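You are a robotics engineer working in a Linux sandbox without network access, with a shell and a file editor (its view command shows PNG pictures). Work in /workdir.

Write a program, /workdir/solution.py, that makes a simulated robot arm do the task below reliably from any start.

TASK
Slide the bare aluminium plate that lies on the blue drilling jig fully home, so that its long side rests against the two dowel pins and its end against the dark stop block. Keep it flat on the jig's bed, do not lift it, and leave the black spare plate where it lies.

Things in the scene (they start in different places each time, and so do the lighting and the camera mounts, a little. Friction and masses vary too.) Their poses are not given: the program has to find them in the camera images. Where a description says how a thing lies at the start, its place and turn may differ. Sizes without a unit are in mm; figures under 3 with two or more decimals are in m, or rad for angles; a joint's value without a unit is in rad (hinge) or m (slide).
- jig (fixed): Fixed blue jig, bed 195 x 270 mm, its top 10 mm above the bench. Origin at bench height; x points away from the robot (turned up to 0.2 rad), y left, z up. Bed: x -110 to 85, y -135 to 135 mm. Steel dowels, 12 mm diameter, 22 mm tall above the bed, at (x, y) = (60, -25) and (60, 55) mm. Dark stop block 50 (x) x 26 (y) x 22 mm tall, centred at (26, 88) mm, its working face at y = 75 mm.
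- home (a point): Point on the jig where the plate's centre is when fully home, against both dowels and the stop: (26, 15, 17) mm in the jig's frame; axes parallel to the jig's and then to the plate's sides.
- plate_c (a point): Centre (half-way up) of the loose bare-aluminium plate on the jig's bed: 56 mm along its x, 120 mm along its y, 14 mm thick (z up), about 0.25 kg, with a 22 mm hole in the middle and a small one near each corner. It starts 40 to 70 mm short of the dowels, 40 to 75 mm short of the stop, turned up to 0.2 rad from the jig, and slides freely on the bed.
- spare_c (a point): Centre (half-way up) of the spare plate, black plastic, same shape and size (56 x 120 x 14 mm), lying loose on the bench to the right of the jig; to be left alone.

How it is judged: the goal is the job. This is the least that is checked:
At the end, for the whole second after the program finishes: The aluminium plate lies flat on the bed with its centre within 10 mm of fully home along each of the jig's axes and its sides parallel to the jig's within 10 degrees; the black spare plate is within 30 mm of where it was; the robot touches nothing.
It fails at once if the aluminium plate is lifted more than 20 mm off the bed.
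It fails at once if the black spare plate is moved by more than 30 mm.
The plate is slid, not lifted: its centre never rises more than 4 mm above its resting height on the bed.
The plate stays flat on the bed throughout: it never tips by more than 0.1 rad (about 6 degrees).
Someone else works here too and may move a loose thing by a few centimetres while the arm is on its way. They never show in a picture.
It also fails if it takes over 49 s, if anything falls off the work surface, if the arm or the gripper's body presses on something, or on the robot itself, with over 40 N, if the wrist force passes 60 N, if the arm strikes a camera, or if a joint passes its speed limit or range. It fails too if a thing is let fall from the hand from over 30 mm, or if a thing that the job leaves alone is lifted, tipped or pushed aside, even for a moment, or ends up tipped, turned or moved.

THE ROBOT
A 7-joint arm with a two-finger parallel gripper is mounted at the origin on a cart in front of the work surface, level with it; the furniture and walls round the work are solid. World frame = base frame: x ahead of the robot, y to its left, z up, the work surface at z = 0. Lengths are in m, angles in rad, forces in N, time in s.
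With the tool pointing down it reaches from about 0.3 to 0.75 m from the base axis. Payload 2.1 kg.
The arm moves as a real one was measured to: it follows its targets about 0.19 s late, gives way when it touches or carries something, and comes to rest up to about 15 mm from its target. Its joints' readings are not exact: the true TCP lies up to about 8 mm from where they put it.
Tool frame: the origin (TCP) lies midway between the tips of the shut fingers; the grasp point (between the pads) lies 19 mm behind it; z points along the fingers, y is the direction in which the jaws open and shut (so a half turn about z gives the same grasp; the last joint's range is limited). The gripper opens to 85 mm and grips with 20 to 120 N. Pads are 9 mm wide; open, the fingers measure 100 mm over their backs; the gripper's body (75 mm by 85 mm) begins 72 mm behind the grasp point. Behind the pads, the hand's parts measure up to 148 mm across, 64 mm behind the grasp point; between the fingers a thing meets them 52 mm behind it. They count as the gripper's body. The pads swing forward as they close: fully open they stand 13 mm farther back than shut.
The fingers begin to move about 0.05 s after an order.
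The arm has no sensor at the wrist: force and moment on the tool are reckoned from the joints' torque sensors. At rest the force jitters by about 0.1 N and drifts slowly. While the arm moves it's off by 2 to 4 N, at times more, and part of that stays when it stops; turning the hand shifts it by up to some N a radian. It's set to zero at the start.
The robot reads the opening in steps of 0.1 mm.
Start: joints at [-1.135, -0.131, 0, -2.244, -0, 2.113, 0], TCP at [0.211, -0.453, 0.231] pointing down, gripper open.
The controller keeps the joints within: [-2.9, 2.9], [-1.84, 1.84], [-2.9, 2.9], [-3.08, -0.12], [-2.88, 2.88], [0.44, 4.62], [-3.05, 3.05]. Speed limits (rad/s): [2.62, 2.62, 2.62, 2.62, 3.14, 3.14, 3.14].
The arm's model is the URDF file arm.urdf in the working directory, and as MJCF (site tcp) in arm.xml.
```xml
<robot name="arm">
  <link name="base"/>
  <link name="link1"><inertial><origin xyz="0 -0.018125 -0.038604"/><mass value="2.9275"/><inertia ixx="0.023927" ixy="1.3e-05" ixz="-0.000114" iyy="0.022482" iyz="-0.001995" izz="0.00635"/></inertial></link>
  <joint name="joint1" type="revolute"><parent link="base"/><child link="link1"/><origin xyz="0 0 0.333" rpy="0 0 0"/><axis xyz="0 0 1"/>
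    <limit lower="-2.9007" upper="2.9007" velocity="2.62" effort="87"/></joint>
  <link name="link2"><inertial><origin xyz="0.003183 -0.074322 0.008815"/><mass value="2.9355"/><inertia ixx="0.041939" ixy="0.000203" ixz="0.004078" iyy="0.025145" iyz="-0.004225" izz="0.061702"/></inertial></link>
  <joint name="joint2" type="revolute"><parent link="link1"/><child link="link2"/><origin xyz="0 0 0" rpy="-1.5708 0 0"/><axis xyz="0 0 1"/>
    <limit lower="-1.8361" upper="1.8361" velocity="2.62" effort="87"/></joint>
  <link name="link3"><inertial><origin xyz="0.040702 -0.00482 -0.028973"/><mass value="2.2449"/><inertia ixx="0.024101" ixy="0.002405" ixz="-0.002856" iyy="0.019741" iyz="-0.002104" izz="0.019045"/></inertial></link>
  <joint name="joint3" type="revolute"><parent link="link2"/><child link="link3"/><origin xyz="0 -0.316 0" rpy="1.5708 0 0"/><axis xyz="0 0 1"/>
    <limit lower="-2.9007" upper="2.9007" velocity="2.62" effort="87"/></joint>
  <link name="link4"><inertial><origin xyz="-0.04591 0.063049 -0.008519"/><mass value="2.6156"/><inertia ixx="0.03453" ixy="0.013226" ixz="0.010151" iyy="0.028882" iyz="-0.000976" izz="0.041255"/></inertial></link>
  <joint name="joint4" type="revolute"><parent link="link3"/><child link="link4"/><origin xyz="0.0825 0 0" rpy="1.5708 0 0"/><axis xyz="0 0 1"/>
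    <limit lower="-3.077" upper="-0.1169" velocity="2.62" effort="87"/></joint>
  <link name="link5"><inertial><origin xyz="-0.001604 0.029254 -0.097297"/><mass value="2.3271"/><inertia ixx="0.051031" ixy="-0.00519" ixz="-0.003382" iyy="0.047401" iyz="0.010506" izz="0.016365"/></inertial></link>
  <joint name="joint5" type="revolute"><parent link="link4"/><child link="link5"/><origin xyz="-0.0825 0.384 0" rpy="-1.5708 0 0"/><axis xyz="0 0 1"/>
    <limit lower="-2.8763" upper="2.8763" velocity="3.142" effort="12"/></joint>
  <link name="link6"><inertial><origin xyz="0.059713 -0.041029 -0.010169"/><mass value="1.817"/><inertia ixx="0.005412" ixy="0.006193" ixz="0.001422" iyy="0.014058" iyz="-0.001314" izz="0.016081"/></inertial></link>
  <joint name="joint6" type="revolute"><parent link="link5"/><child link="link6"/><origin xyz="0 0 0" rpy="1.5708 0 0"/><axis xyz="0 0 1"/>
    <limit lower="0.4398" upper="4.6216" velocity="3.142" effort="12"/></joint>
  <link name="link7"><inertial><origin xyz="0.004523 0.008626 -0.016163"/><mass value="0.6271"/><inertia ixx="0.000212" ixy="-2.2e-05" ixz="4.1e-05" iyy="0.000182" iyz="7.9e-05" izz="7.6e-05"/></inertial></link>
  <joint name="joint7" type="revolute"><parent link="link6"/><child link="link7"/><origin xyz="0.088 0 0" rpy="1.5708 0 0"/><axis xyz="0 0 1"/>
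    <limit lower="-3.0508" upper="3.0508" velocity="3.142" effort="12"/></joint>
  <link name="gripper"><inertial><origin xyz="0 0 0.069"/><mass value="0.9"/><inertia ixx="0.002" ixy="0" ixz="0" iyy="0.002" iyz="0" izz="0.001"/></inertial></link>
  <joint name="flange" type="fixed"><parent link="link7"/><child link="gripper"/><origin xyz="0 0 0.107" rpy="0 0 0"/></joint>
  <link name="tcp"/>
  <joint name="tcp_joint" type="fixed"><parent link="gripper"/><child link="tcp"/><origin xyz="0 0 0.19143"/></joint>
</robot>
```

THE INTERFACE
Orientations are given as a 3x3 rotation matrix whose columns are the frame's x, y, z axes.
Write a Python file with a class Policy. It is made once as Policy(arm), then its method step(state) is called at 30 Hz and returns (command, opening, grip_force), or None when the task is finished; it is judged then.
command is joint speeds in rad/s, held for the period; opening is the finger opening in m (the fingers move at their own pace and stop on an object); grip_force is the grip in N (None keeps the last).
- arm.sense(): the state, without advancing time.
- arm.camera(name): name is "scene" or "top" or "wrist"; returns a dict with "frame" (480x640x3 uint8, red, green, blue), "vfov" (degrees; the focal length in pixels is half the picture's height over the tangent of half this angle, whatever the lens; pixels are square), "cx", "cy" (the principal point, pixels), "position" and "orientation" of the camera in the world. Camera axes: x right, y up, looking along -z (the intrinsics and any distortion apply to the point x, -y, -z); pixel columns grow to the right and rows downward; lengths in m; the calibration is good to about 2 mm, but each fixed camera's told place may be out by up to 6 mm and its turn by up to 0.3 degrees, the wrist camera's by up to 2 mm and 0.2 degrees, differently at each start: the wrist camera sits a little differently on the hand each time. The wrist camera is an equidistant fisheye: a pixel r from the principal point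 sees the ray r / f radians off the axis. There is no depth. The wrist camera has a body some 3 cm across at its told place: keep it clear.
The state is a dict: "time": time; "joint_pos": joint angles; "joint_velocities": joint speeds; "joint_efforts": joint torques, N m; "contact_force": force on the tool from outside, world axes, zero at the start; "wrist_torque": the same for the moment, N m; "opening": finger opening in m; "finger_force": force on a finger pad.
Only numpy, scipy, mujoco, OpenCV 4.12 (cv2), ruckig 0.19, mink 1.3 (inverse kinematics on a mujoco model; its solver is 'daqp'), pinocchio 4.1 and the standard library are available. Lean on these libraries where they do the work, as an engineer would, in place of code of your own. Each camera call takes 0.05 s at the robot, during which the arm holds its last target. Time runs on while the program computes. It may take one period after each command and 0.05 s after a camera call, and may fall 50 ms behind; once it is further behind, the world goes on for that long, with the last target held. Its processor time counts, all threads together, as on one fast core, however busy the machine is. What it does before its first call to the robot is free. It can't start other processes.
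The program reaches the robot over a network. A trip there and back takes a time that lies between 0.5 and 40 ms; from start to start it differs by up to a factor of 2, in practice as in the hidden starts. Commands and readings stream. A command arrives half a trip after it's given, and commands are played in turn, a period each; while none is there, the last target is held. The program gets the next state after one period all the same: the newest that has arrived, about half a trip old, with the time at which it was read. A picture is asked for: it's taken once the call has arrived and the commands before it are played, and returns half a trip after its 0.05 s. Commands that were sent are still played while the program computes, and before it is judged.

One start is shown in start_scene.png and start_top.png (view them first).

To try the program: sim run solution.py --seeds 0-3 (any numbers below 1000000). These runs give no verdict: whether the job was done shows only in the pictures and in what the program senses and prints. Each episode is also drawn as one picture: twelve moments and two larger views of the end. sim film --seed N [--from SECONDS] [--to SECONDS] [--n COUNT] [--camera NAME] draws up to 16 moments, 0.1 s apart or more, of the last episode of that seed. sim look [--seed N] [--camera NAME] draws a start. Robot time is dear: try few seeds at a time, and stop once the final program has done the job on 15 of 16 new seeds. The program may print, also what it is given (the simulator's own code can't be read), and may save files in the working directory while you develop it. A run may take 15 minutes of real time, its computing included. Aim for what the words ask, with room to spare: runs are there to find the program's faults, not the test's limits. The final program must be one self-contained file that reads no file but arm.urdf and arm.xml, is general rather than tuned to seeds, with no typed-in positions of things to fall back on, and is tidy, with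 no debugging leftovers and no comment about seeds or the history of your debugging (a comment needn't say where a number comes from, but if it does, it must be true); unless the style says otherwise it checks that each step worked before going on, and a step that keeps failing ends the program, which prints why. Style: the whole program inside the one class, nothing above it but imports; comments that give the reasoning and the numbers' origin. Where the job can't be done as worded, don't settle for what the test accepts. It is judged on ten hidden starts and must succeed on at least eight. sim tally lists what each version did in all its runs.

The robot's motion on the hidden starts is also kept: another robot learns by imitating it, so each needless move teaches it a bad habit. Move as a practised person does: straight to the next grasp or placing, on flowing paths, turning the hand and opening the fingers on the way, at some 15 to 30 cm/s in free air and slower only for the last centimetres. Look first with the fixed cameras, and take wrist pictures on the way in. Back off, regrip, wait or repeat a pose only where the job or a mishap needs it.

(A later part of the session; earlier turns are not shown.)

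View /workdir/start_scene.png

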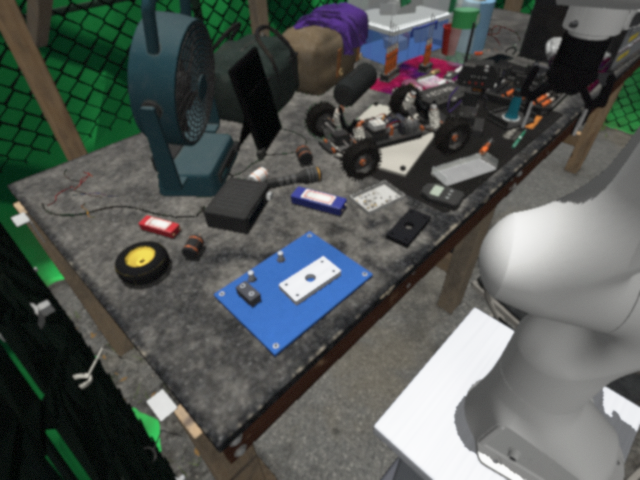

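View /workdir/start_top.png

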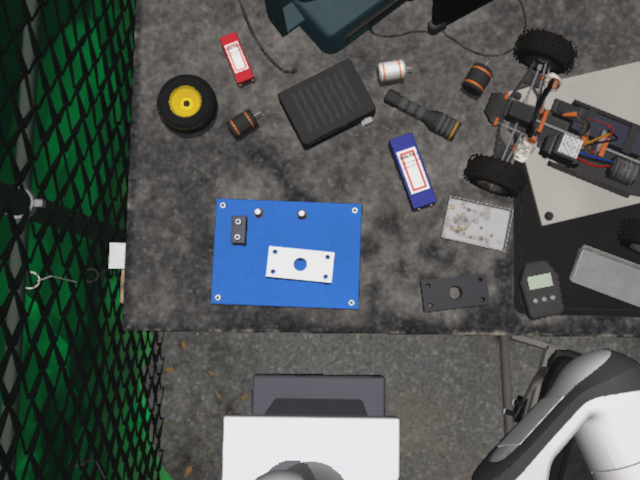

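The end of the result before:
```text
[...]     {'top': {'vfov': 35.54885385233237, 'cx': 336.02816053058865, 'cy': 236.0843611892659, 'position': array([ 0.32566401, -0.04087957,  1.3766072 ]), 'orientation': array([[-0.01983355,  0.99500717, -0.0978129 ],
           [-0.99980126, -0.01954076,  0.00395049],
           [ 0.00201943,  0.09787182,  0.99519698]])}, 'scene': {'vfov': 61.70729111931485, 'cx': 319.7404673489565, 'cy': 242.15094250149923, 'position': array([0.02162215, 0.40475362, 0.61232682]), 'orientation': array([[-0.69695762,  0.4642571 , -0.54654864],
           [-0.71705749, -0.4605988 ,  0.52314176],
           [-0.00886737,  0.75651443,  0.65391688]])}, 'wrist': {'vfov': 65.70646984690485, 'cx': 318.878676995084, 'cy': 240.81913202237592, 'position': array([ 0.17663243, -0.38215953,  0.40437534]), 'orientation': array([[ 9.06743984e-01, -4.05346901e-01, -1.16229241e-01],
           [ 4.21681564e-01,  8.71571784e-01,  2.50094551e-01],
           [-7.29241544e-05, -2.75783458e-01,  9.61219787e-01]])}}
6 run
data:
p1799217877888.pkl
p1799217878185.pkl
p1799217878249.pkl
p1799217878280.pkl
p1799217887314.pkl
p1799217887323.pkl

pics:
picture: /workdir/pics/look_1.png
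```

```bash
cd /workdir; cat > v.py <<'E'
import pickle,glob,cv2,numpy as np
ims=[];z=[]
for f in sorted(glob.glob('data/p*.pkl')):
    d=pickle.load(open(f,'rb')); im=d['top']['frame'][...,::-1]; ims.append(im)
    z.append(cv2.resize(im[160:360,170:410],None,fx=2.5,fy=2.5,interpolation=cv2.INTER_CUBIC))
cv2.imwrite('pics/a.png',np.vstack([np.hstack(ims[:3]),np.hstack(ims[3:])]))
cv2.imwrite('pics/b.png',np.vstack([np.hstack(z[:3]),np.hstack(z[3:])]))
E
python v.py
```

View /workdir/pics/a.png

View /workdir/pics/b.png

View /workdir/pics/look_1.png

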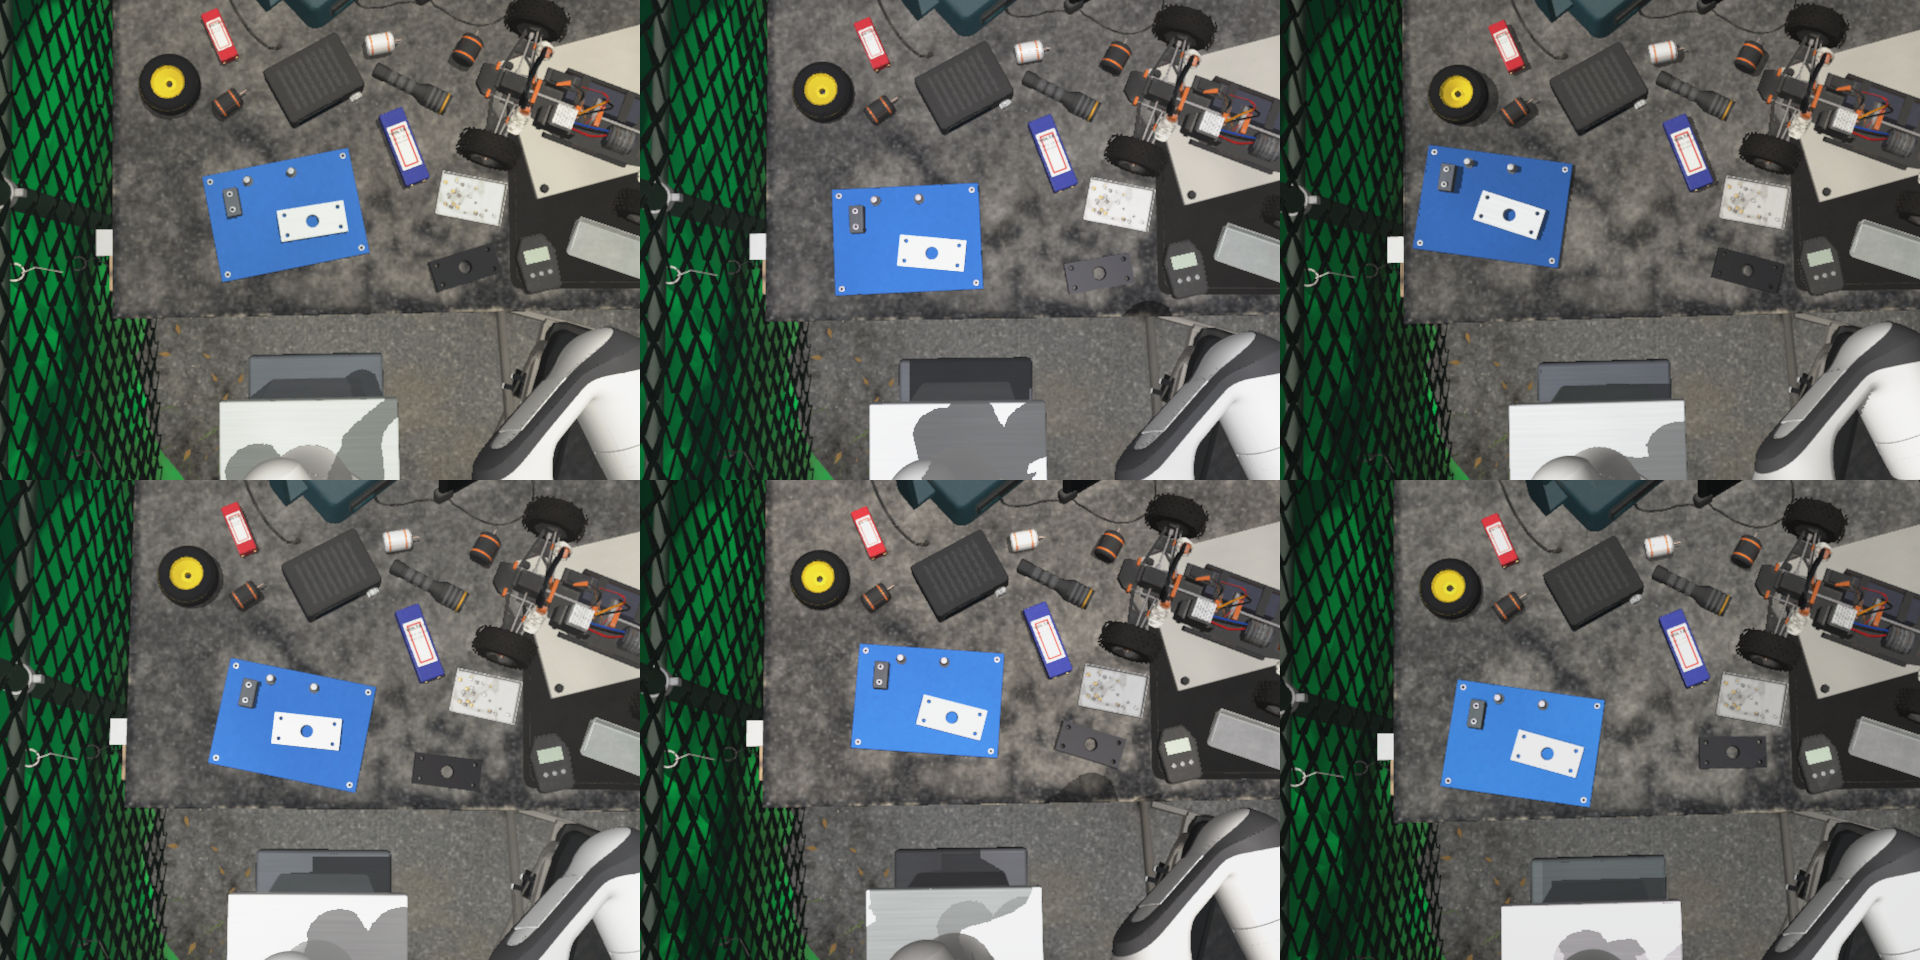

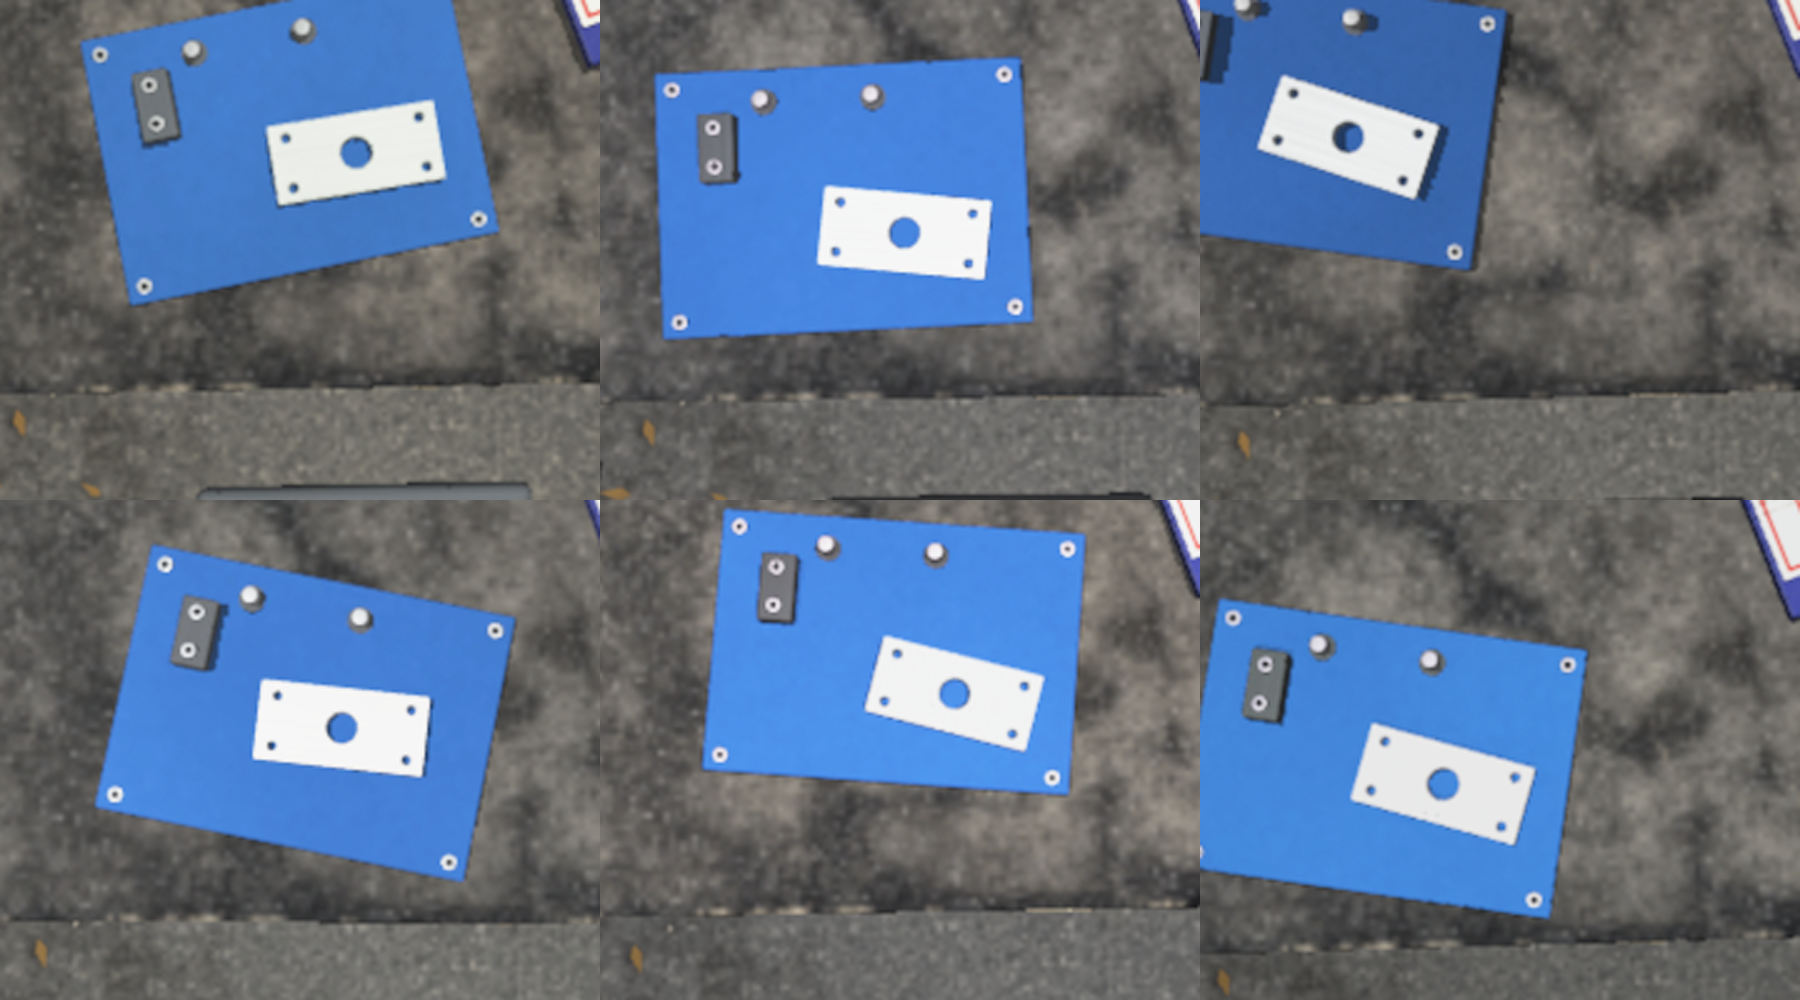

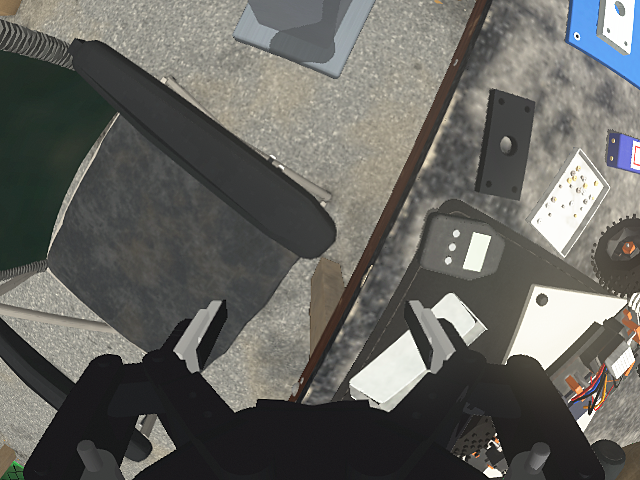

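```bash
cd /workdir; cat > probe2.py <<'E'
import numpy as np, cv2, pickle, time, mujoco, mink
class Policy:
    def __init__(s, arm):
        s.arm=arm; s.m=mujoco.MjModel.from_xml_path('arm.xml'); s.c=mink.Configuration(s.m)
        s.t=mink.FrameTask('tcp','site',1.,.5); s.p=mink.PostureTask(s.m,1e-2); s.g=None; s.log=[]; s.pics=[]; s.op=.085
    def step(s, st):
        s.st=st
        if s.g is None: s.g=s.run()
        return next(s.g,None)
    def go(s,b,T,hold=0):
        a=s.x.copy(); b=np.array(b); n=int(T*30)
        for i in range(1,n+1+int(hold*30)):
            u=min(i/n,1); s.x=a+(b-a)*(10*u**3-15*u**4+6*u**5)
            c,n_=np.cos(s.x[3]),np.sin(s.x[3]); R=np.array([[c,n_,0],[n_,-c,0],[0,0,-1]])
            s.t.set_target(mink.SE3.from_rotation_and_translation(mink.SO3.from_matrix(R),s.x[:3]))
            v=mink.solve_ik(s.c,[s.t,s.p],1/30,'daqp',1e-6); s.c.integrate_inplace(v,1/30)
            s.log.append((s.st,s.c.q.copy(),s.x.copy()))
            yield v,s.op,20
    def pic(s,n='wrist'): s.pics.append((n,s.st,s.arm.camera(n)))
    def run(s):
        s.pic('top'); c=s.pics[0][2]; im=c['frame'].astype(int)
        b=((im[...,2]-im[...,0]>60)&(im[...,1]-im[...,0]>20)).astype(np.uint8)
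        cs=max(cv2.findContours(b,0,1)[0],key=cv2.contourArea); h=np.zeros_like(b); cv2.fillConvexPoly(h,cv2.convexHull(cs),1)
        w=cv2.morphologyEx(((im[...,0]>170)&(h>0)).astype(np.uint8),cv2.MORPH_OPEN,np.ones((7,7))); v,u=np.argwhere(w).mean(0)
        f=240/np.tan(np.radians(c['vfov']/2)); r=c['orientation']@[(u-c['cx'])/f,-(v-c['cy'])/f,-1]; p=c['position']+r*(.024-c['position'][2])/r[2]
        s.c.update(s.st['joint_pos']); s.p.set_target(s.st['joint_pos']*[0,1,0,1,0,1,0])
        T=s.c.get_transform_frame_to_world('tcp','site'); s.x=np.r_[T.translation(),-1.135]; Y=-1.57
        yield from s.go([p[0],p[1],.13,Y],2.6); s.pic()
        yield from s.go([p[0],p[1],.13,Y],.7); s.pic()
        yield from s.go([p[0],p[1],.05,Y],1,.7); s.pic()
        s.op=.056
        yield from s.go([p[0]+.05,p[1]+.05,.06,Y+.15],1.5,.7); s.pic(); s.pic('scene')
        yield from s.go([p[0]+.06,p[1]+.05,.06,Y+.15],1,.3)
        yield from s.go([p[0]+.06,p[1]+.06,.06,Y+.15],1,.3)
        yield from s.go([p[0]+.06,p[1]+.06,.07,Y+.15],1,.3); s.op=0
        yield from s.go([p[0]+.06,p[1]+.06,.12,Y+.15],1,.3); s.pic()
        pickle.dump((s.log,s.pics),open('data/q%d.pkl'%int(time.time()*1000),'wb'))
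E
sim run probe2.py --seeds 0-1; ls pics
cat > v2.py <<'E'
import pickle,glob,cv2,numpy as np,mujoco
m=mujoco.MjModel.from_xml_path('arm.xml');d=mujoco.MjData(m)
def fk(q): d.qpos[:]=q; mujoco.mj_kinematics(m,d); return d.site_xpos[0].copy(), d.site_xmat[0].reshape(3,3).copy()
np.set_printoptions(precision=1,suppress=True,linewidth=200)
rows=[]
for f in sorted(glob.glob('data/q*.pkl')):
    log,pics=pickle.load(open(f,'rb'))
    for st,q,x in log[::5]:
        p,R=fk(st['joint_pos']); print('%.2f'%st['time'],x[:3]*1e3,(p-x[:3])*1e3,R[:2,2]*1e3,(st['joint_pos']-q)*1e3,st['contact_force'],st['opening'])
    for n,st,c in pics:
        p,R=fk(st['joint_pos']);print(n,R.T@(c['position']-p)*1e3)
    rows.append(np.hstack([c['frame'][...,::-1] for n,st,c in pics[2:5]]))
cv2.imwrite('pics/a.png',np.vstack(rows))
E
python v2.py; python -c "import matplotlib"
```

View /workdir/pics/a.png

```text
seed 0: ran (14.12 s, 0.07 s of it while the program computed)
  peaks (forces smoothed over 0.04 s; joint_speed as a share of its limit): {'wrist_N': 0.83, 'joint_speed': 0.33}
seed 1: ran (14.06 s)
  peaks (forces smoothed over 0.04 s; joint_speed as a share of its limit): {'wrist_N': 0.82, 'joint_speed': 0.33}
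seed 0 drawn, picture: /workdir/pics/film_8_0.png
seed 1 drawn, picture: /workdir/pics/film_8_1.png
2 run
a.png
b.png
film_8_0.png
film_8_1.png
look_1.png
0.00 [ 211.4 -453.7  232.1] [-0. -0.  0.] [ 0.8 -1.7] [-568.    -1.5  551.6   -2.1   84.7    2.5  -64.9] [0. 0. 0.] 0.085426
0.22 [ 212.4 -451.9  231.7] [-6.6 -5.1  1.2] [-20.1 -13.4] [-546.3   24.9  524.     2.7   63.5    4.8  -59.7] [ 0.   0.4 -1.2] 0.084942
0.38 [ 217.1 -443.7  229.8] [-15.2 -18.2   8.6] [-37.7 -34.4] [-510.3   33.6  474.    27.6   35.6   -1.1  -60.9] [ 0.6  1.3 -0.9] 0.084942
0.55 [ 227.1 -426.   225.8] [-21.7 -34.8  15.5] [-42.8 -44.1] [-502.    57.4  442.6   68.7   36.9  -13.2  -96.7] [-0.1  0.4  0.3] 0.084942
0.72 [ 243.  -397.8  219.4] [-30.6 -52.8  20. ] [-53.6 -45.8] [-497.1   86.4  407.3  112.1   38.2  -31.5 -142.6] [-0.8 -0.4 -0.7] 0.084942
0.88 [ 264.5 -359.7  210.7] [-39.5 -67.7  22.9] [-71.9 -45.4] [-498.9  103.   379.5  141.6   29.7  -54.  -182.7] [-0.4  0.6 -0.2] 0.084942
1.05 [ 290.6 -313.4  200.1] [-46.1 -81.5  24.5] [-87.4 -54.6] [-507.2  100.8  358.3  149.8   11.3  -65.9 -213. ] [ 0.1 -1.1  0.6] 0.084942
1.22 [ 319.7 -261.8  188.4] [-52.1 -93.   22.9] [-104.2  -71.3] [-523.3   80.5  346.   134.7  -19.3  -71.7 -230.8] [0.  0.1 1.4] 0.084942
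1.38 [ 350.  -208.1  176.2] [ -56.8 -101.4   18.4] [-119.5  -94.7] [-542.8   45.6  345.4  100.2  -54.9  -73.8 -234. ] [0.2 0.2 1. ] 0.084942
1.55 [ 379.6 -155.8  164.2] [ -56.2 -102.6   12.1] [-116.8 -107.6] [-559.8    3.4  359.7   55.3  -62.   -71.8 -231.4] [ 0.8  0.9 -0.1] 0.084942
1.72 [ 406.4 -108.3  153.4] [-53.1 -97.4   8.4] [-101.2 -116.2] [-570.6  -46.1  387.9    7.5  -48.2  -67.3 -220.5] [-0.7  0.2  0. ] 0.084942
1.88 [428.9 -68.4 144.3] [-47.  -86.8   6.4] [ -77.5 -117.9] [-573.   -82.4  423.3  -30.   -27.8  -56.6 -196.2] [-0.1  0.5  1.1] 0.084942
2.05 [446.  -38.1 137.4] [-40.5 -71.8   2.7] [ -55.4 -108.9] [-566.5  -94.1  454.6  -55.5  -13.5  -38.1 -158.2] [-0.7  0.7 -0.3] 0.084942
2.22 [457.2 -18.3 132.9] [-30.8 -55.    1.2] [-38.4 -91.1] [-550.3  -81.3  472.7  -53.4   -8.2  -27.3 -112.7] [-0.8  0.1  0. ] 0.084942
2.38 [462.8  -8.4 130.6] [-20.3 -38.5   0. ] [-28.3 -70.1] [-528.   -55.1  479.   -35.4   -5.5  -21.8  -69.7] [-1.3  1.6 -0.4] 0.084942
2.55 [464.4  -5.6 130. ] [-12.3 -25.1  -2. ] [-25.1 -54.4] [-508.9  -28.4  481.9  -15.9   -4.6  -18.8  -35.2] [-1.7  0.7 -0.2] 0.084942
2.77 [464.4  -5.6 130. ] [ -8.  -18.6  -3.8] [-25.7 -45. ] [-497.6  -10.2  480.4   -2.8   -4.5  -17.9  -17.1] [-2.1  0.5 -0.7] 0.084942
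2.93 [464.4  -5.6 130. ] [ -7.5 -19.1  -4.1] [-26.1 -43.3] [-497.3   -7.4  478.    -0.9   -4.6  -17.9  -16.6] [-2.5  0.4 -0.6] 0.084942
3.10 [464.4  -5.6 130. ] [ -7.4 -19.4  -4.1] [-26.1 -43.2] [-497.3   -7.3  477.3   -0.7   -4.6  -17.9  -16.6] [-2.6  0.6 -0.4] 0.084942
3.27 [464.4  -5.6 130. ] [ -7.4 -19.4  -4.1] [-26.1 -43.2] [-497.2   -7.3  477.3   -0.7   -4.5  -17.9  -16.6] [-2.5  0.6 -0.4] 0.084942
3.48 [464.4  -5.6 129.8] [ -7.4 -19.4  -3.9] [-26.1 -43.2] [-497.3   -7.7  477.3   -0.6   -4.5  -18.5  -16.6] [-2.4  0.7 -0.4] 0.084942
3.65 [464.4  -5.6 123.1] [ -7.4 -19.4   2.8] [-26.  -43.1] [-503.9  -21.   484.     4.8   -2.7  -37.1  -17.9] [-2.6  0.6 -0.3] 0.084942
3.82 [464.4  -5.6 104.6] [ -5.7 -18.5  19.7] [-21.9 -40. ] [-526.4  -53.6  507.1   17.5    1.7  -79.2  -20.7] [-2.6  1.5 -0.8] 0.084942
3.98 [464.4  -5.6  80.1] [ -1.6 -15.4  35.2] [-11.4 -25.9] [-555.5  -82.3  536.5   25.6    2.5 -110.3  -19.9] [-2.3  0.3  1. ] 0.084942
4.15 [464.4  -5.6  59.7] [  0.4 -10.4  36. ] [-2.5 -2. ] [-571.   -83.7  550.1   17.5   -7.2 -101.8  -12.5] [-1.6  0.2 -0.1] 0.084942
4.32 [464.4  -5.6  50.7] [ 0.5 -4.9 22.6] [-1.7 21.9] [-553.3  -49.8  530.3    9.   -17.5  -64.4   -5.1] [-1.9  0.1 -0.4] 0.084942
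4.48 [464.4  -5.6  50. ] [ 0.  -0.8  7.4] [-6.9 36.3] [-517.4   -8.8  494.9    8.3  -18.9  -30.6   -4.1] [-1.9 -1.2 -1.5] 0.084942
4.65 [464.4  -5.6  50. ] [-0.8  0.8  2.1] [-10.6  40. ] [-501.6    4.8  480.1    8.3  -18.9  -21.2   -4.1] [-2.1 -1.  -0.8] 0.084942
4.82 [464.4  -5.6  50. ] [-0.6  1.   2.1] [-10.1  39.8] [-498.4    4.9  477.7    8.3  -18.9  -20.6   -4.1] [-1.9 -0.6 -0.4] 0.084942
4.98 [464.4  -5.6  50. ] [-0.6  1.   2.1] [-10.1  39.8] [-498.     4.9  477.3    8.3  -18.9  -20.5   -4.1] [-2.1 -0.9 -0.3] 0.084942
5.15 [464.4  -5.6  50. ] [-0.6  0.9  2.1] [-10.1  39.8] [-498.     4.9  477.1    8.2  -18.9  -20.5   -4.1] [-2.  -0.7 -0.1] 0.084942
5.37 [465.4  -4.6  50.2] [-1.6 -0.   1.9] [-10.   39.7] [-499.9    3.1  476.9    5.1  -19.2  -18.9   -3.1] [-1.9 -0.7 -0.3] 0.069091
5.53 [469.3  -0.7  51. ] [-5.4 -3.4  1.2] [-9.8 39.7] [-507.7   -3.9  477.3   -7.9  -20.5  -12.9    1.1] [-1.9 -0.8 -0.1] 0.056023
5.70 [476.6   6.6  52.4] [-10.5  -7.9   1. ] [-6.3 39.6] [-518.4  -17.4  479.   -28.8  -23.2   -1.5    9.6] [-2.8 -1.1 -0.2] 0.056023
5.87 [486.3  16.3  54.4] [-13.3 -10.6   2.5] [ 3.5 41. ] [-526.1  -33.   481.7  -49.5  -25.8   13.9   21.6] [-2.5 -1.4 -0.4] 0.056023
6.03 [496.6  26.6  56.4] [-13.2  -9.9   3.7] [15.  46.3] [-527.5  -41.1  484.1  -62.5  -28.3   30.7   35.3] [-2.2 -0.9  0.2] 0.056023
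6.20 [505.5  35.5  58.2] [-10.4  -6.4   4.4] [24. 55.] [-523.   -39.9  484.8  -64.2  -29.2   42.9   41.7] [-3.   0.  -0.5] 0.056023
6.37 [511.5  41.5  59.4] [-6.7 -1.5  5.2] [24.6 64.2] [-514.9  -32.1  483.9  -53.   -28.3   40.4   39.3] [-2.3 -0.5 -1. ] 0.056023
6.53 [514.1  44.1  59.9] [-1.8  3.8  6.1] [23.8 71.5] [-505.6  -20.7  482.3  -34.8  -26.7   33.2   33.3] [-0.5 -0.3 -0.6] 0.056023
6.70 [514.4  44.4  60. ] [2.3 7.6 6.4] [22.9 75.9] [-498.3  -10.4  480.4  -19.5  -25.5   27.5   27.6] [-0.7  0.1 -0. ] 0.056023
6.87 [514.4  44.4  60. ] [3.7 8.4 6. ] [22.2 77.5] [-496.1   -5.5  479.   -13.9  -25.3   26.1   24.8] [-0.4  0.3 -0.3] 0.056023
7.03 [514.4  44.4  60. ] [3.7 8.1 5.7] [21.7 77.7] [-496.    -4.4  478.3  -13.3  -25.3   26.    23.5] [-0.1  0.1 -0.2] 0.056023
7.20 [514.4  44.4  60. ] [3.8 8.1 5.7] [21.7 77.7] [-496.    -4.4  478.2  -13.3  -25.3   26.    23.2] [-0.3  0.  -0.1] 0.056023
7.37 [514.4  44.4  60. ] [3.7 8.  5.7] [21.7 77.7] [-496.1   -4.3  478.2  -13.3  -25.3   26.    23.2] [-0.3  0.1 -0.1] 0.056023
7.64 [514.7  44.4  60. ] [3.4 8.  5.7] [21.7 77.7] [-496.3   -5.2  478.5  -14.5  -25.5   26.4   23.4] [-0.3  0.  -0.1] 0.056023
7.81 [516.5  44.4  60. ] [1.8 8.1 5.8] [21.8 77.8] [-498.    -9.3  480.5  -20.2  -26.8   28.2   24.6] [-0.2  0.1 -0.1] 0.056023
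7.97 [519.4  44.4  60. ] [-0.2  8.2  6.1] [21.9 78.8] [-500.3  -14.7  483.2  -27.2  -28.2   30.1   26. ] [ 0.  -0.4  0.1] 0.056023
8.14 [522.3  44.4  60. ] [-0.8  8.5  6.5] [22.1 81. ] [-501.2  -17.2  484.1  -29.7  -28.7   30.6   26.4] [-0.1  0.   0.6] 0.056023
8.31 [524.   44.4  60. ] [0.3 8.8 6.6] [22. 84.] [-500.2  -14.8  482.9  -25.9  -27.8   29.2   25.5] [-0.7 -0.4  0.4] 0.056023
8.47 [524.4  44.4  60. ] [2.3 9.1 6.4] [21.7 86.6] [-498.1   -9.4  480.4  -18.7  -26.2   27.1   24. ] [-1.  -0.3  0.3] 0.056023
8.64 [524.4  44.4  60. ] [3.3 9.4 6.1] [21.2 87.9] [-496.7   -5.8  478.9  -14.7  -25.5   26.2   23.2] [-1.4 -0.3  0.3] 0.056023
8.81 [524.4  44.4  60. ] [3.5 9.5 5.9] [21.  88.2] [-496.3   -4.8  478.6  -13.8  -25.4   26.1   23.2] [-1.4 -0.2  0.4] 0.056023
8.97 [524.4  45.   60. ] [3.5 9.  5.9] [21.  88.2] [-496.9   -4.9  478.3  -13.9  -25.2   26.1   22. ] [-1.5 -0.2  0.4] 0.056023
9.14 [524.4  47.1  60. ] [3.5 7.2 5.9] [20.9 88.3] [-499.2   -5.3  477.2  -14.5  -24.8   26.2   17.9] [-1.4 -0.5  0.6] 0.056023
9.31 [524.4  50.1  60. ] [3.5 5.5 6. ] [20.8 88.6] [-500.9   -5.8  475.6  -15.1  -23.9   26.3   11.9] [-1.4 -0.   0.3] 0.056023
9.47 [524.4  52.8  60. ] [3.4 5.3 6.1] [20.5 89.2] [-500.    -6.2  474.2  -15.4  -22.7   26.3    6.4] [-1.  -0.7  0.1] 0.056023
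9.64 [524.4  54.2  60. ] [3.4 6.6 6.2] [20.2 90. ] [-497.    -6.1  473.5  -15.   -21.5   26.2    3.6] [-1.  -0.3  0.5] 0.056023
9.81 [524.4  54.4  60. ] [3.4 8.3 6.3] [19.9 90.6] [-494.    -5.7  473.4  -14.4  -20.9   26.     3.2] [-1.5 -0.2  0.8] 0.056023
9.97 [524.4  54.4  60. ] [3.5 8.7 6.3] [19.9 90.7] [-493.2   -5.5  473.4  -14.1  -20.8   25.9    3.2] [-1.7 -0.3  0.4] 0.056023
10.14 [524.4  54.4  60. ] [3.5 8.7 6.2] [19.8 90.8] [-493.2   -5.3  473.4  -14.   -20.8   26.     3.2] [-1.6 -0.4  0.5] 0.056023
10.31 [524.4  54.4  60.9] [3.5 8.7 5.4] [19.8 90.8] [-492.1   -3.4  472.4  -14.1  -19.8   27.9    2.5] [-1.6 -0.4  0.4] 0.056023
10.47 [524.4  54.4  63.2] [3.6 8.7 3.2] [19.5 90.8] [-488.1    1.7  468.6  -13.9  -17.    32.1    0.5] [-1.4 -0.3  0.5] 0.056023
10.64 [524.4  54.4  66.2] [4.1 8.7 0.9] [18.6 90.8] [-482.1    8.4  462.9  -11.7  -13.1   35.6   -2.2] [-1.3 -0.3  0.2] 0.056023
10.81 [524.4  54.4  68.8] [ 5.1  8.8 -0.3] [17.9 90.9] [-476.6   13.9  457.6   -7.6   -9.9   36.    -4.5] [-0.9 -0.5  0.1] 0.056023
10.97 [524.4  54.4  69.9] [ 6.2  8.8 -0.1] [17.3 91. ] [-473.7   16.4  454.8   -3.    -8.3   33.2   -5.6] [-0.6 -0.1  0.1] 0.056023
11.14 [524.4  54.4  70. ] [7.  8.8 0.7] [17.2 91.1] [-473.3   16.6  454.5   -0.1   -8.2   30.3   -5.7] [-0.4 -0.1 -0.5] 0.056023
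11.31 [524.4  54.4  70. ] [7.1 8.9 0.9] [17.2 91.1] [-473.3   16.5  454.5    0.6   -8.1   29.7   -5.7] [-0.5 -0.3 -0.5] 0.056023
11.47 [524.4  54.4  70.4] [7.1 8.9 0.5] [17.1 91.1] [-473.1   17.4  454.4    0.5   -7.9   30.6   -5.9] [-0.5 -0.4 -0.5] 0.054571
11.64 [524.4  54.4  76.1] [ 7.1  8.9 -5.1] [16.8 91.1] [-465.1   29.4  446.8   -1.    -2.7   43.4   -9.6] [-0.4 -0.4 -0.6] 0.030129
11.81 [524.4  54.4  88.8] [  7.2   9.3 -15.7] [14.7 90.6] [-444.7   52.3  427.8   -2.5    8.2   65.2  -17.3] [-1.  -0.7 -1.4] 0.005082
11.97 [524.4  54.4 104.1] [  7.8   9.2 -21.7] [12.7 88.4] [-431.6   65.7  416.    -2.5   18.3   76.   -24.5] [-0.5 -1.  -0.9] 0.0
12.14 [524.4  54.4 115.7] [  8.7   7.5 -17.7] [13.2 83. ] [-435.2   57.7  419.2   -0.2   23.8   65.9  -28.4] [-0.6 -0.9 -0.7] 0.0
12.31 [524.4  54.4 119.9] [ 8.9  5.2 -7. ] [15.7 74.3] [-449.3   35.4  432.6    3.4   23.3   42.7  -28.5] [-0.9 -0.4  0.8] 0.0
12.47 [524.4  54.4 120. ] [8.5 3.9 0.7] [18.3 68. ] [-461.5   17.9  444.8    4.3   21.4   27.3  -26.7] [-1.3 -0.4  1. ] 0.0
12.64 [524.4  54.4 120. ] [8.4 3.6 1.9] [18.6 66.7] [-465.    15.1  448.4    4.3   20.5   24.7  -26.1] [-1.5 -0.   1. ] 0.0
top [ -315.4  -299.8 -1118.5]
wrist [ -79.2    1.3 -172.4]
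wrist [ -79.2    1.3 -172.4]
wrist [ -79.2    1.3 -172.4]
wrist [ -79.2    1.3 -172.4]
scene [-439.9  425.2 -530.2]
wrist [ -79.2    1.3 -172.4]
0.00 [ 211.4 -453.7  232.1] [-0. -0.  0.] [ 0.8 -1.7] [-568.    -1.5  551.6   -2.1   84.7    2.5  -64.9] [0. 0. 0.] 0.085426
0.28 [ 212.3 -451.8  231.7] [-6.6 -5.2  1.2] [-20.1 -13.4] [-546.2   25.4  523.9    3.1   63.8    4.8  -59.9] [-0.4 -1.3 -1.1] 0.084942
0.45 [ 216.6 -443.   229.8] [-14.8 -18.8   8.6] [-37.9 -34.6] [-509.8   36.1  473.6   30.    36.8   -1.1  -61.7] [-0.8 -1.1 -0.9] 0.084942
0.62 [ 225.7 -424.2  225.8] [-20.7 -36.5  15.7] [-43.6 -44.8] [-500.2   63.7  441.    74.9   39.4  -13.2  -98.4] [-0.4 -1.3 -1.1] 0.084942
0.78 [ 240.3 -394.3  219.4] [-29.1 -55.6  20.2] [-55.9 -47.2] [-493.6   96.8  404.1  121.7   41.2  -31.2 -144.9] [-1.   0.1 -0.8] 0.084942
0.95 [ 260.  -353.7  210.7] [-37.8 -71.7  23.2] [-76.5 -47.8] [-493.6  117.3  374.   154.7   31.5  -53.2 -185. ] [-0.2 -1.3 -0.6] 0.084942
1.12 [ 283.9 -304.6  200.2] [-44.4 -86.6  24.8] [-95.2 -58.2] [-501.4  118.6  350.4  165.8    9.9  -65.1 -215. ] [-0.2 -0.6 -1.6] 0.084942
1.28 [ 310.6 -249.7  188.4] [-51.  -99.5  23. ] [-116.2  -77.4] [-519.   100.6  335.2  152.   -26.5  -70.7 -232.5] [ 0.  -0.9 -0. ] 0.084942
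1.45 [ 338.3 -192.7  176.2] [ -56.2 -109.2   17.7] [-135.3 -103.5] [-541.4   65.4  331.8  116.6  -67.1  -73.3 -236.2] [ 1.1 -0.7 -1.6] 0.084942
1.62 [ 365.3 -137.1  164.2] [ -56.2 -111.4   10.3] [-135.1 -119.4] [-560.6   19.2  343.9   68.7  -75.7  -73.  -235.4] [ 2.  -0.8 -1.8] 0.084942
1.78 [389.9 -86.5 153.4] [ -52.9 -107.3    4.2] [-121.2 -130.4] [-570.6  -31.3  370.5   19.3  -60.6  -69.7 -225.9] [ 1.5 -0.4 -1.8] 0.084942
1.95 [410.5 -44.1 144.3] [-46.9 -97.6   1.7] [ -97.1 -137.6] [-570.9  -76.1  406.9  -20.8  -34.2  -63.1 -204.5] [ 2.8  0.5 -2.3] 0.084942
2.12 [426.2 -11.9 137.4] [-40.5 -82.8  -2.3] [ -71.5 -134.1] [-563.   -95.1  442.4  -49.6  -12.8  -44.5 -168.3] [ 1.3 -0.4 -3. ] 0.084942
2.28 [436.4   9.1 132.9] [-31.4 -65.1  -4.4] [ -51.7 -118.7] [-547.8  -85.6  466.   -51.5   -3.2  -31.5 -122.2] [ 1.5  0.6 -1.6] 0.084942
2.45 [441.5  19.7 130.6] [-21.2 -47.   -5.4] [-39.1 -95.9] [-525.8  -59.4  474.4  -34.8    2.3  -24.4  -77.8] [ 2.4 -0.4 -1.5] 0.084942
2.62 [443.   22.6 130. ] [-13.5 -32.6  -7.2] [-34.8 -77.6] [-506.3  -31.3  477.1  -15.4    4.1  -20.2  -42. ] [ 3.5 -0.7 -1.3] 0.084942
2.83 [443.   22.7 130. ] [ -9.3 -25.   -9.1] [-35.6 -66.4] [-496.1  -11.4  477.5   -2.3    4.3  -18.5  -22.2] [ 2.8 -1.4 -1.4] 0.084942
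3.00 [443.   22.7 130. ] [ -8.9 -24.8  -9.5] [-36.4 -64.5] [-496.1   -8.1  476.9   -0.4    4.2  -18.5  -20.8] [ 2.9 -1.6 -1.5] 0.084942
3.17 [443.   22.7 130. ] [ -8.8 -24.9  -9.5] [-36.4 -64.4] [-496.1   -8.   476.6   -0.3    4.3  -18.5  -20.7] [ 3.  -1.4 -1.7] 0.084942
3.33 [443.   22.7 130. ] [ -8.8 -24.9  -9.5] [-36.4 -64.4] [-496.1   -8.   476.6   -0.3    4.2  -18.5  -20.6] [ 3.1 -1.4 -1.5] 0.084942
3.55 [443.   22.7 129.8] [ -8.9 -24.9  -9.3] [-36.4 -64.3] [-496.1   -8.4  476.6   -0.1    4.3  -19.2  -20.6] [ 3.1 -1.5 -1.5] 0.084942
3.72 [443.   22.7 123.1] [ -8.8 -24.9  -2.5] [-36.2 -64.3] [-502.3  -22.6  482.7    5.5    8.   -38.5  -23.3] [ 3.  -1.4 -1.6] 0.084942
3.88 [443.   22.7 104.6] [ -6.9 -23.9  14.5] [-31.4 -60.6] [-525.4  -57.5  506.3   18.7   19.2  -82.4  -30.8] [ 2.8 -1.8 -0.9] 0.084942
4.05 [443.   22.7  80.1] [ -2.7 -20.1  30.8] [-19.1 -43.9] [-556.1  -89.1  538.4   26.4   32.3 -114.8  -37.4] [ 2.3 -0.1 -0.4] 0.084942
4.22 [443.   22.7  59.7] [ -0.5 -14.7  33.2] [ -7.7 -18.5] [-574.5  -91.8  556.3   17.2   30.1 -106.2  -34.4] [ 3.5 -0.4 -0.4] 0.084942
4.38 [443.   22.7  50.7] [ 0.  -8.5 21.7] [-4.7  9.2] [-557.2  -56.7  536.8    8.    21.1  -67.5  -28.5] [ 1.6 -1.6 -2. ] 0.084942
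4.55 [443.   22.7  50. ] [-0.3 -3.5  7.6] [-9.  28.8] [-518.6  -13.6  497.6    7.1   20.1  -32.2  -28. ] [ 2.8 -1.3 -0.4] 0.084942
4.72 [443.   22.7  50. ] [-1.2 -1.5  2.2] [-13.   34.5] [-501.1    1.8  481.1    7.1   20.1  -21.9  -28. ] [ 2.2 -1.1 -0.3] 0.084942
4.88 [443.   22.7  50. ] [-1.1 -1.1  2.1] [-12.8  34.5] [-497.4    2.1  478.3    7.1   20.1  -21.3  -28. ] [ 2.  -1.2 -0.2] 0.084942
5.05 [443.   22.7  50. ] [-1.1 -1.   2.2] [-12.7  34.5] [-496.8    2.1  477.8    7.    20.1  -21.2  -28. ] [ 1.9 -1.2 -0.3] 0.084942
5.22 [443.   22.7  50. ] [-1.1 -1.   2.2] [-12.7  34.5] [-496.8    2.1  477.7    7.    20.1  -21.2  -28. ] [ 1.9 -1.3 -0.1] 0.084942
5.43 [444.   23.6  50.2] [-2. -2.  2.] [-12.6  34.5] [-498.9    0.2  477.8    3.8   20.   -19.7  -27.1] [ 1.9 -1.3 -0.5] 0.069091
5.60 [447.9  27.6  51. ] [-5.9 -5.4  1.2] [-12.4  34.5] [-508.5   -7.4  480.1   -9.7   19.3  -13.6  -23.1] [ 1.7 -1.4 -0.3] 0.056023
5.77 [455.2  34.9  52.4] [-10.9  -9.8   1.2] [-8.5 34.5] [-521.6  -21.9  484.5  -31.3   17.7   -2.4  -15.1] [ 1.8 -1.4 -0.5] 0.056023
5.93 [464.9  44.6  54.4] [-13.6 -12.2   2.6] [ 1.3 36.6] [-531.1  -37.5  489.3  -51.9   15.    12.8   -3.3] [ 2.5 -1.6 -0.8] 0.056023
6.10 [475.2  54.9  56.4] [-13.3 -11.2   3.9] [13.  43.1] [-533.1  -45.1  492.1  -64.4   11.6   29.5   10.6] [ 2.1  0.2 -1.4] 0.056023
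6.27 [484.1  63.8  58.2] [-10.5  -7.1   4.9] [22.3 52.6] [-527.8  -43.4  492.2  -65.7    8.3   42.    22.2] [ 2.3 -1.  -1.3] 0.056023
6.43 [490.1  69.8  59.4] [-6.8 -1.7  5.9] [23.  61.5] [-518.   -34.9  489.5  -54.     5.7   39.8   23.5] [ 2.3 -0.6  0.1] 0.056023
6.60 [492.7  72.4  59.9] [-1.8  3.7  6.9] [22.1 68.5] [-506.9  -22.7  485.5  -35.3    4.4   32.7   18.9] [ 1.9 -0.6  0.4] 0.056023
6.77 [493.   72.7  60. ] [2.2 7.6 7.2] [20.9 72.8] [-498.1  -11.6  481.6  -19.6    4.1   27.1   13.7] [ 1.5  0.2 -0.4] 0.056023
6.93 [493.   72.7  60. ] [3.6 8.5 6.7] [19.9 74.5] [-495.2   -6.3  479.4  -14.     4.1   25.7   10.9] [ 1.1  0.6 -0.2] 0.056023
7.10 [493.   72.7  60. ] [3.7 8.3 6.4] [19.4 74.8] [-495.1   -5.1  478.7  -13.3    4.1   25.7    9.6] [ 0.8  0.5 -0.3] 0.056023
7.27 [493.   72.7  60. ] [3.6 8.2 6.4] [19.4 74.8] [-495.    -5.1  478.6  -13.3    4.1   25.7    9.4] [ 0.8  0.5 -0.2] 0.056023
7.43 [493.   72.7  60. ] [3.6 8.3 6.3] [19.3 74.8] [-495.    -5.1  478.5  -13.4    4.1   25.7    9.3] [ 1.   0.4 -0.2] 0.056023
7.70 [493.4  72.7  60. ] [3.3 8.3 6.4] [19.4 74.8] [-495.2   -5.9  478.9  -14.6    3.9   26.1    9.6] [ 1.   0.4 -0.3] 0.056023
7.87 [495.1  72.7  60. ] [1.7 8.3 6.4] [19.4 74.8] [-497.4   -9.9  481.5  -20.1    2.7   27.8   10.9] [ 1.1  0.4 -0.2] 0.056023
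8.03 [498.   72.7  60. ] [-0.2  8.3  6.8] [19.8 75.2] [-500.2  -15.4  484.7  -26.9    0.5   29.5   12.8] [ 1.2  0.4 -0.2] 0.056023
8.20 [500.9  72.7  60. ] [-0.8  8.4  7.2] [20.1 76.4] [-501.4  -17.8  485.9  -29.3   -2.    29.9   14.3] [1.5 0.3 0. ] 0.056023
8.37 [502.6  72.7  60. ] [0.4 8.5 7.4] [20.1 78.2] [-500.3  -15.3  484.2  -25.4   -3.6   28.6   14.5] [ 1.2 -0.4  0.5] 0.056023
8.53 [503.   72.7  60. ] [2.4 8.7 7.3] [19.8 79.9] [-497.8   -9.9  480.9  -18.4   -4.1   26.7   13.7] [ 1.5 -0.1  0.5] 0.056023
8.70 [503.   72.7  60. ] [3.4 9.  6.9] [19.3 80.9] [-496.1   -6.2  479.   -14.4   -4.1   25.9   13.2] [ 1.2 -0.3  0.5] 0.056023
8.87 [503.   72.7  60. ] [3.6 9.1 6.7] [19.  81.2] [-495.6   -5.2  478.6  -13.7   -4.1   25.9   13.1] [ 1.3 -0.2  0.4] 0.056023
9.03 [503.   73.3  60. ] [3.5 8.6 6.7] [19.  81.2] [-496.3   -5.3  478.3  -13.9   -4.    25.9   11.9] [ 1.2 -0.3  0.5] 0.056023
9.20 [503.   75.3  60. ] [3.5 6.8 6.7] [18.9 81.2] [-498.6   -6.   477.2  -14.9   -3.8   26.2    7.8] [ 1.3 -0.5  0.6] 0.056023
9.37 [503.   78.3  60. ] [3.5 5.  6.8] [18.8 81.4] [-500.6   -6.9  475.8  -15.9   -3.5   26.3    1.8] [ 1.8 -0.3  0.5] 0.056023
9.53 [503.   81.1  60. ] [3.5 4.7 7. ] [18.6 81.7] [-500.1   -7.2  474.6  -16.1   -3.2   26.4   -3.7] [ 2.  -0.9  0. ] 0.056023
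9.70 [503.   82.5  60. ] [3.5 6.  7. ] [18.2 82.2] [-497.2   -6.8  474.   -15.4   -3.1   26.1   -6.6] [ 1.4 -1.6  0.2] 0.056023
9.87 [503.   82.7  60. ] [3.6 7.6 7. ] [18.  82.6] [-494.3   -6.   474.   -14.4   -3.1   25.8   -7. ] [ 1.6 -1.5  0.4] 0.056023
10.03 [503.   82.7  60. ] [3.6 8.  7. ] [17.9 82.7] [-493.4   -5.7  474.   -13.9   -3.1   25.8   -6.9] [ 1.5 -1.9  0.8] 0.056023
10.20 [503.   82.7  60. ] [3.7 8.  7. ] [17.9 82.8] [-493.4   -5.4  474.   -13.8   -3.1   25.8   -7. ] [ 1.5 -1.9  0.8] 0.056023
10.37 [503.   82.7  60.9] [3.6 8.  6.1] [17.8 82.8] [-492.1   -3.5  472.7  -13.9   -2.3   27.8   -7.5] [ 1.5 -1.9  0.9] 0.056023
10.53 [503.   82.7  63.2] [3.7 8.  4. ] [17.4 82.8] [-487.3    1.7  468.1  -13.7    0.1   32.2   -9.2] [ 1.5 -1.8  0.7] 0.056023
10.70 [503.   82.7  66.2] [4.2 8.1 1.6] [16.4 82.7] [-480.2    8.6  461.3  -11.7    3.3   35.9  -11.5] [ 1.8 -1.6  0.9] 0.056023
10.87 [503.   82.7  68.8] [5.1 8.2 0.3] [15.2 82.7] [-473.8   14.3  455.1   -7.7    5.9   36.3  -13.4] [ 1.3 -1.3  1.3] 0.056023
11.03 [503.   82.7  69.9] [6.1 8.3 0.5] [14.4 82.7] [-470.5   16.8  451.8   -3.2    7.1   33.5  -14.2] [ 1.6 -1.   0.4] 0.056023
11.20 [503.   82.7  70. ] [6.8 8.5 1.2] [14.1 82.8] [-470.1   16.9  451.7   -0.3    7.2   30.5  -14.3] [ 1.3 -1.1  0. ] 0.056023
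11.37 [503.   82.7  70. ] [6.9 8.8 1.4] [14.1 82.9] [-470.1   17.   452.1    0.3    7.2   29.9  -14.3] [ 0.8 -1.2 -0.1] 0.056023
11.53 [503.   82.7  70.4] [6.9 8.8 1. ] [14.  82.9] [-469.8   17.9  451.9    0.2    7.4   30.8  -14.5] [ 0.9 -1.2 -0. ] 0.054571
11.70 [503.   82.7  76.1] [ 6.8  8.8 -4.6] [13.7 82.8] [-460.4   30.2  442.9   -1.3   11.3   44.2  -17.3] [ 1.  -1.2 -0.3] 0.030129
11.87 [503.   82.7  88.8] [  6.8   9.  -15.3] [11.2 82.1] [-439.    53.8  422.6   -3.    18.9   66.7  -22.7] [ 1.3 -0.9 -1.2] 0.005082
12.03 [503.   82.7 104.1] [  7.3   8.3 -21.7] [ 8.6 78.5] [-426.8   67.7  410.8   -3.1   24.4   77.8  -26.9] [ 2.  -1.  -1.5] 0.0
12.20 [503.   82.7 115.7] [  8.1   5.7 -18.4] [ 8.6 68.6] [-432.1   60.1  415.3   -0.7   23.5   67.4  -28.5] [ 1.8 -0.1 -0.7] 0.0
12.37 [503.   82.7 119.9] [ 8.4  2.9 -8.6] [11.  57.2] [-447.9   37.5  430.7    3.2   21.6   43.6  -27.7] [0.9 0.4 1. ] 0.0
12.53 [503.   82.7 120. ] [ 8.   1.4 -1.1] [13.6 50. ] [-461.2   19.5  444.2    4.2   20.7   27.6  -26.6] [ 2.1  0.3 -0.1] 0.0
12.70 [503.   82.7 120. ] [7.9 1.1 0.1] [14.  48.5] [-465.2   16.4  448.3    4.2   20.1   24.9  -26.2] [ 2.2  0.3 -0.4] 0.0
top [ -325.   -304.5 -1123. ]
wrist [ -79.2    1.3 -172.4]
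wrist [ -79.2    1.3 -172.4]
wrist [ -79.2    1.3 -172.4]
wrist [ -79.2    1.3 -172.4]
scene [-388.9  429.2 -530.2]
wrist [ -79.2    1.3 -172.4]
Traceback (most recent call last):
  File "<string>", line 1, in <module>
    import matplotlib
ModuleNotFoundError: No module named 'matplotlib'
```

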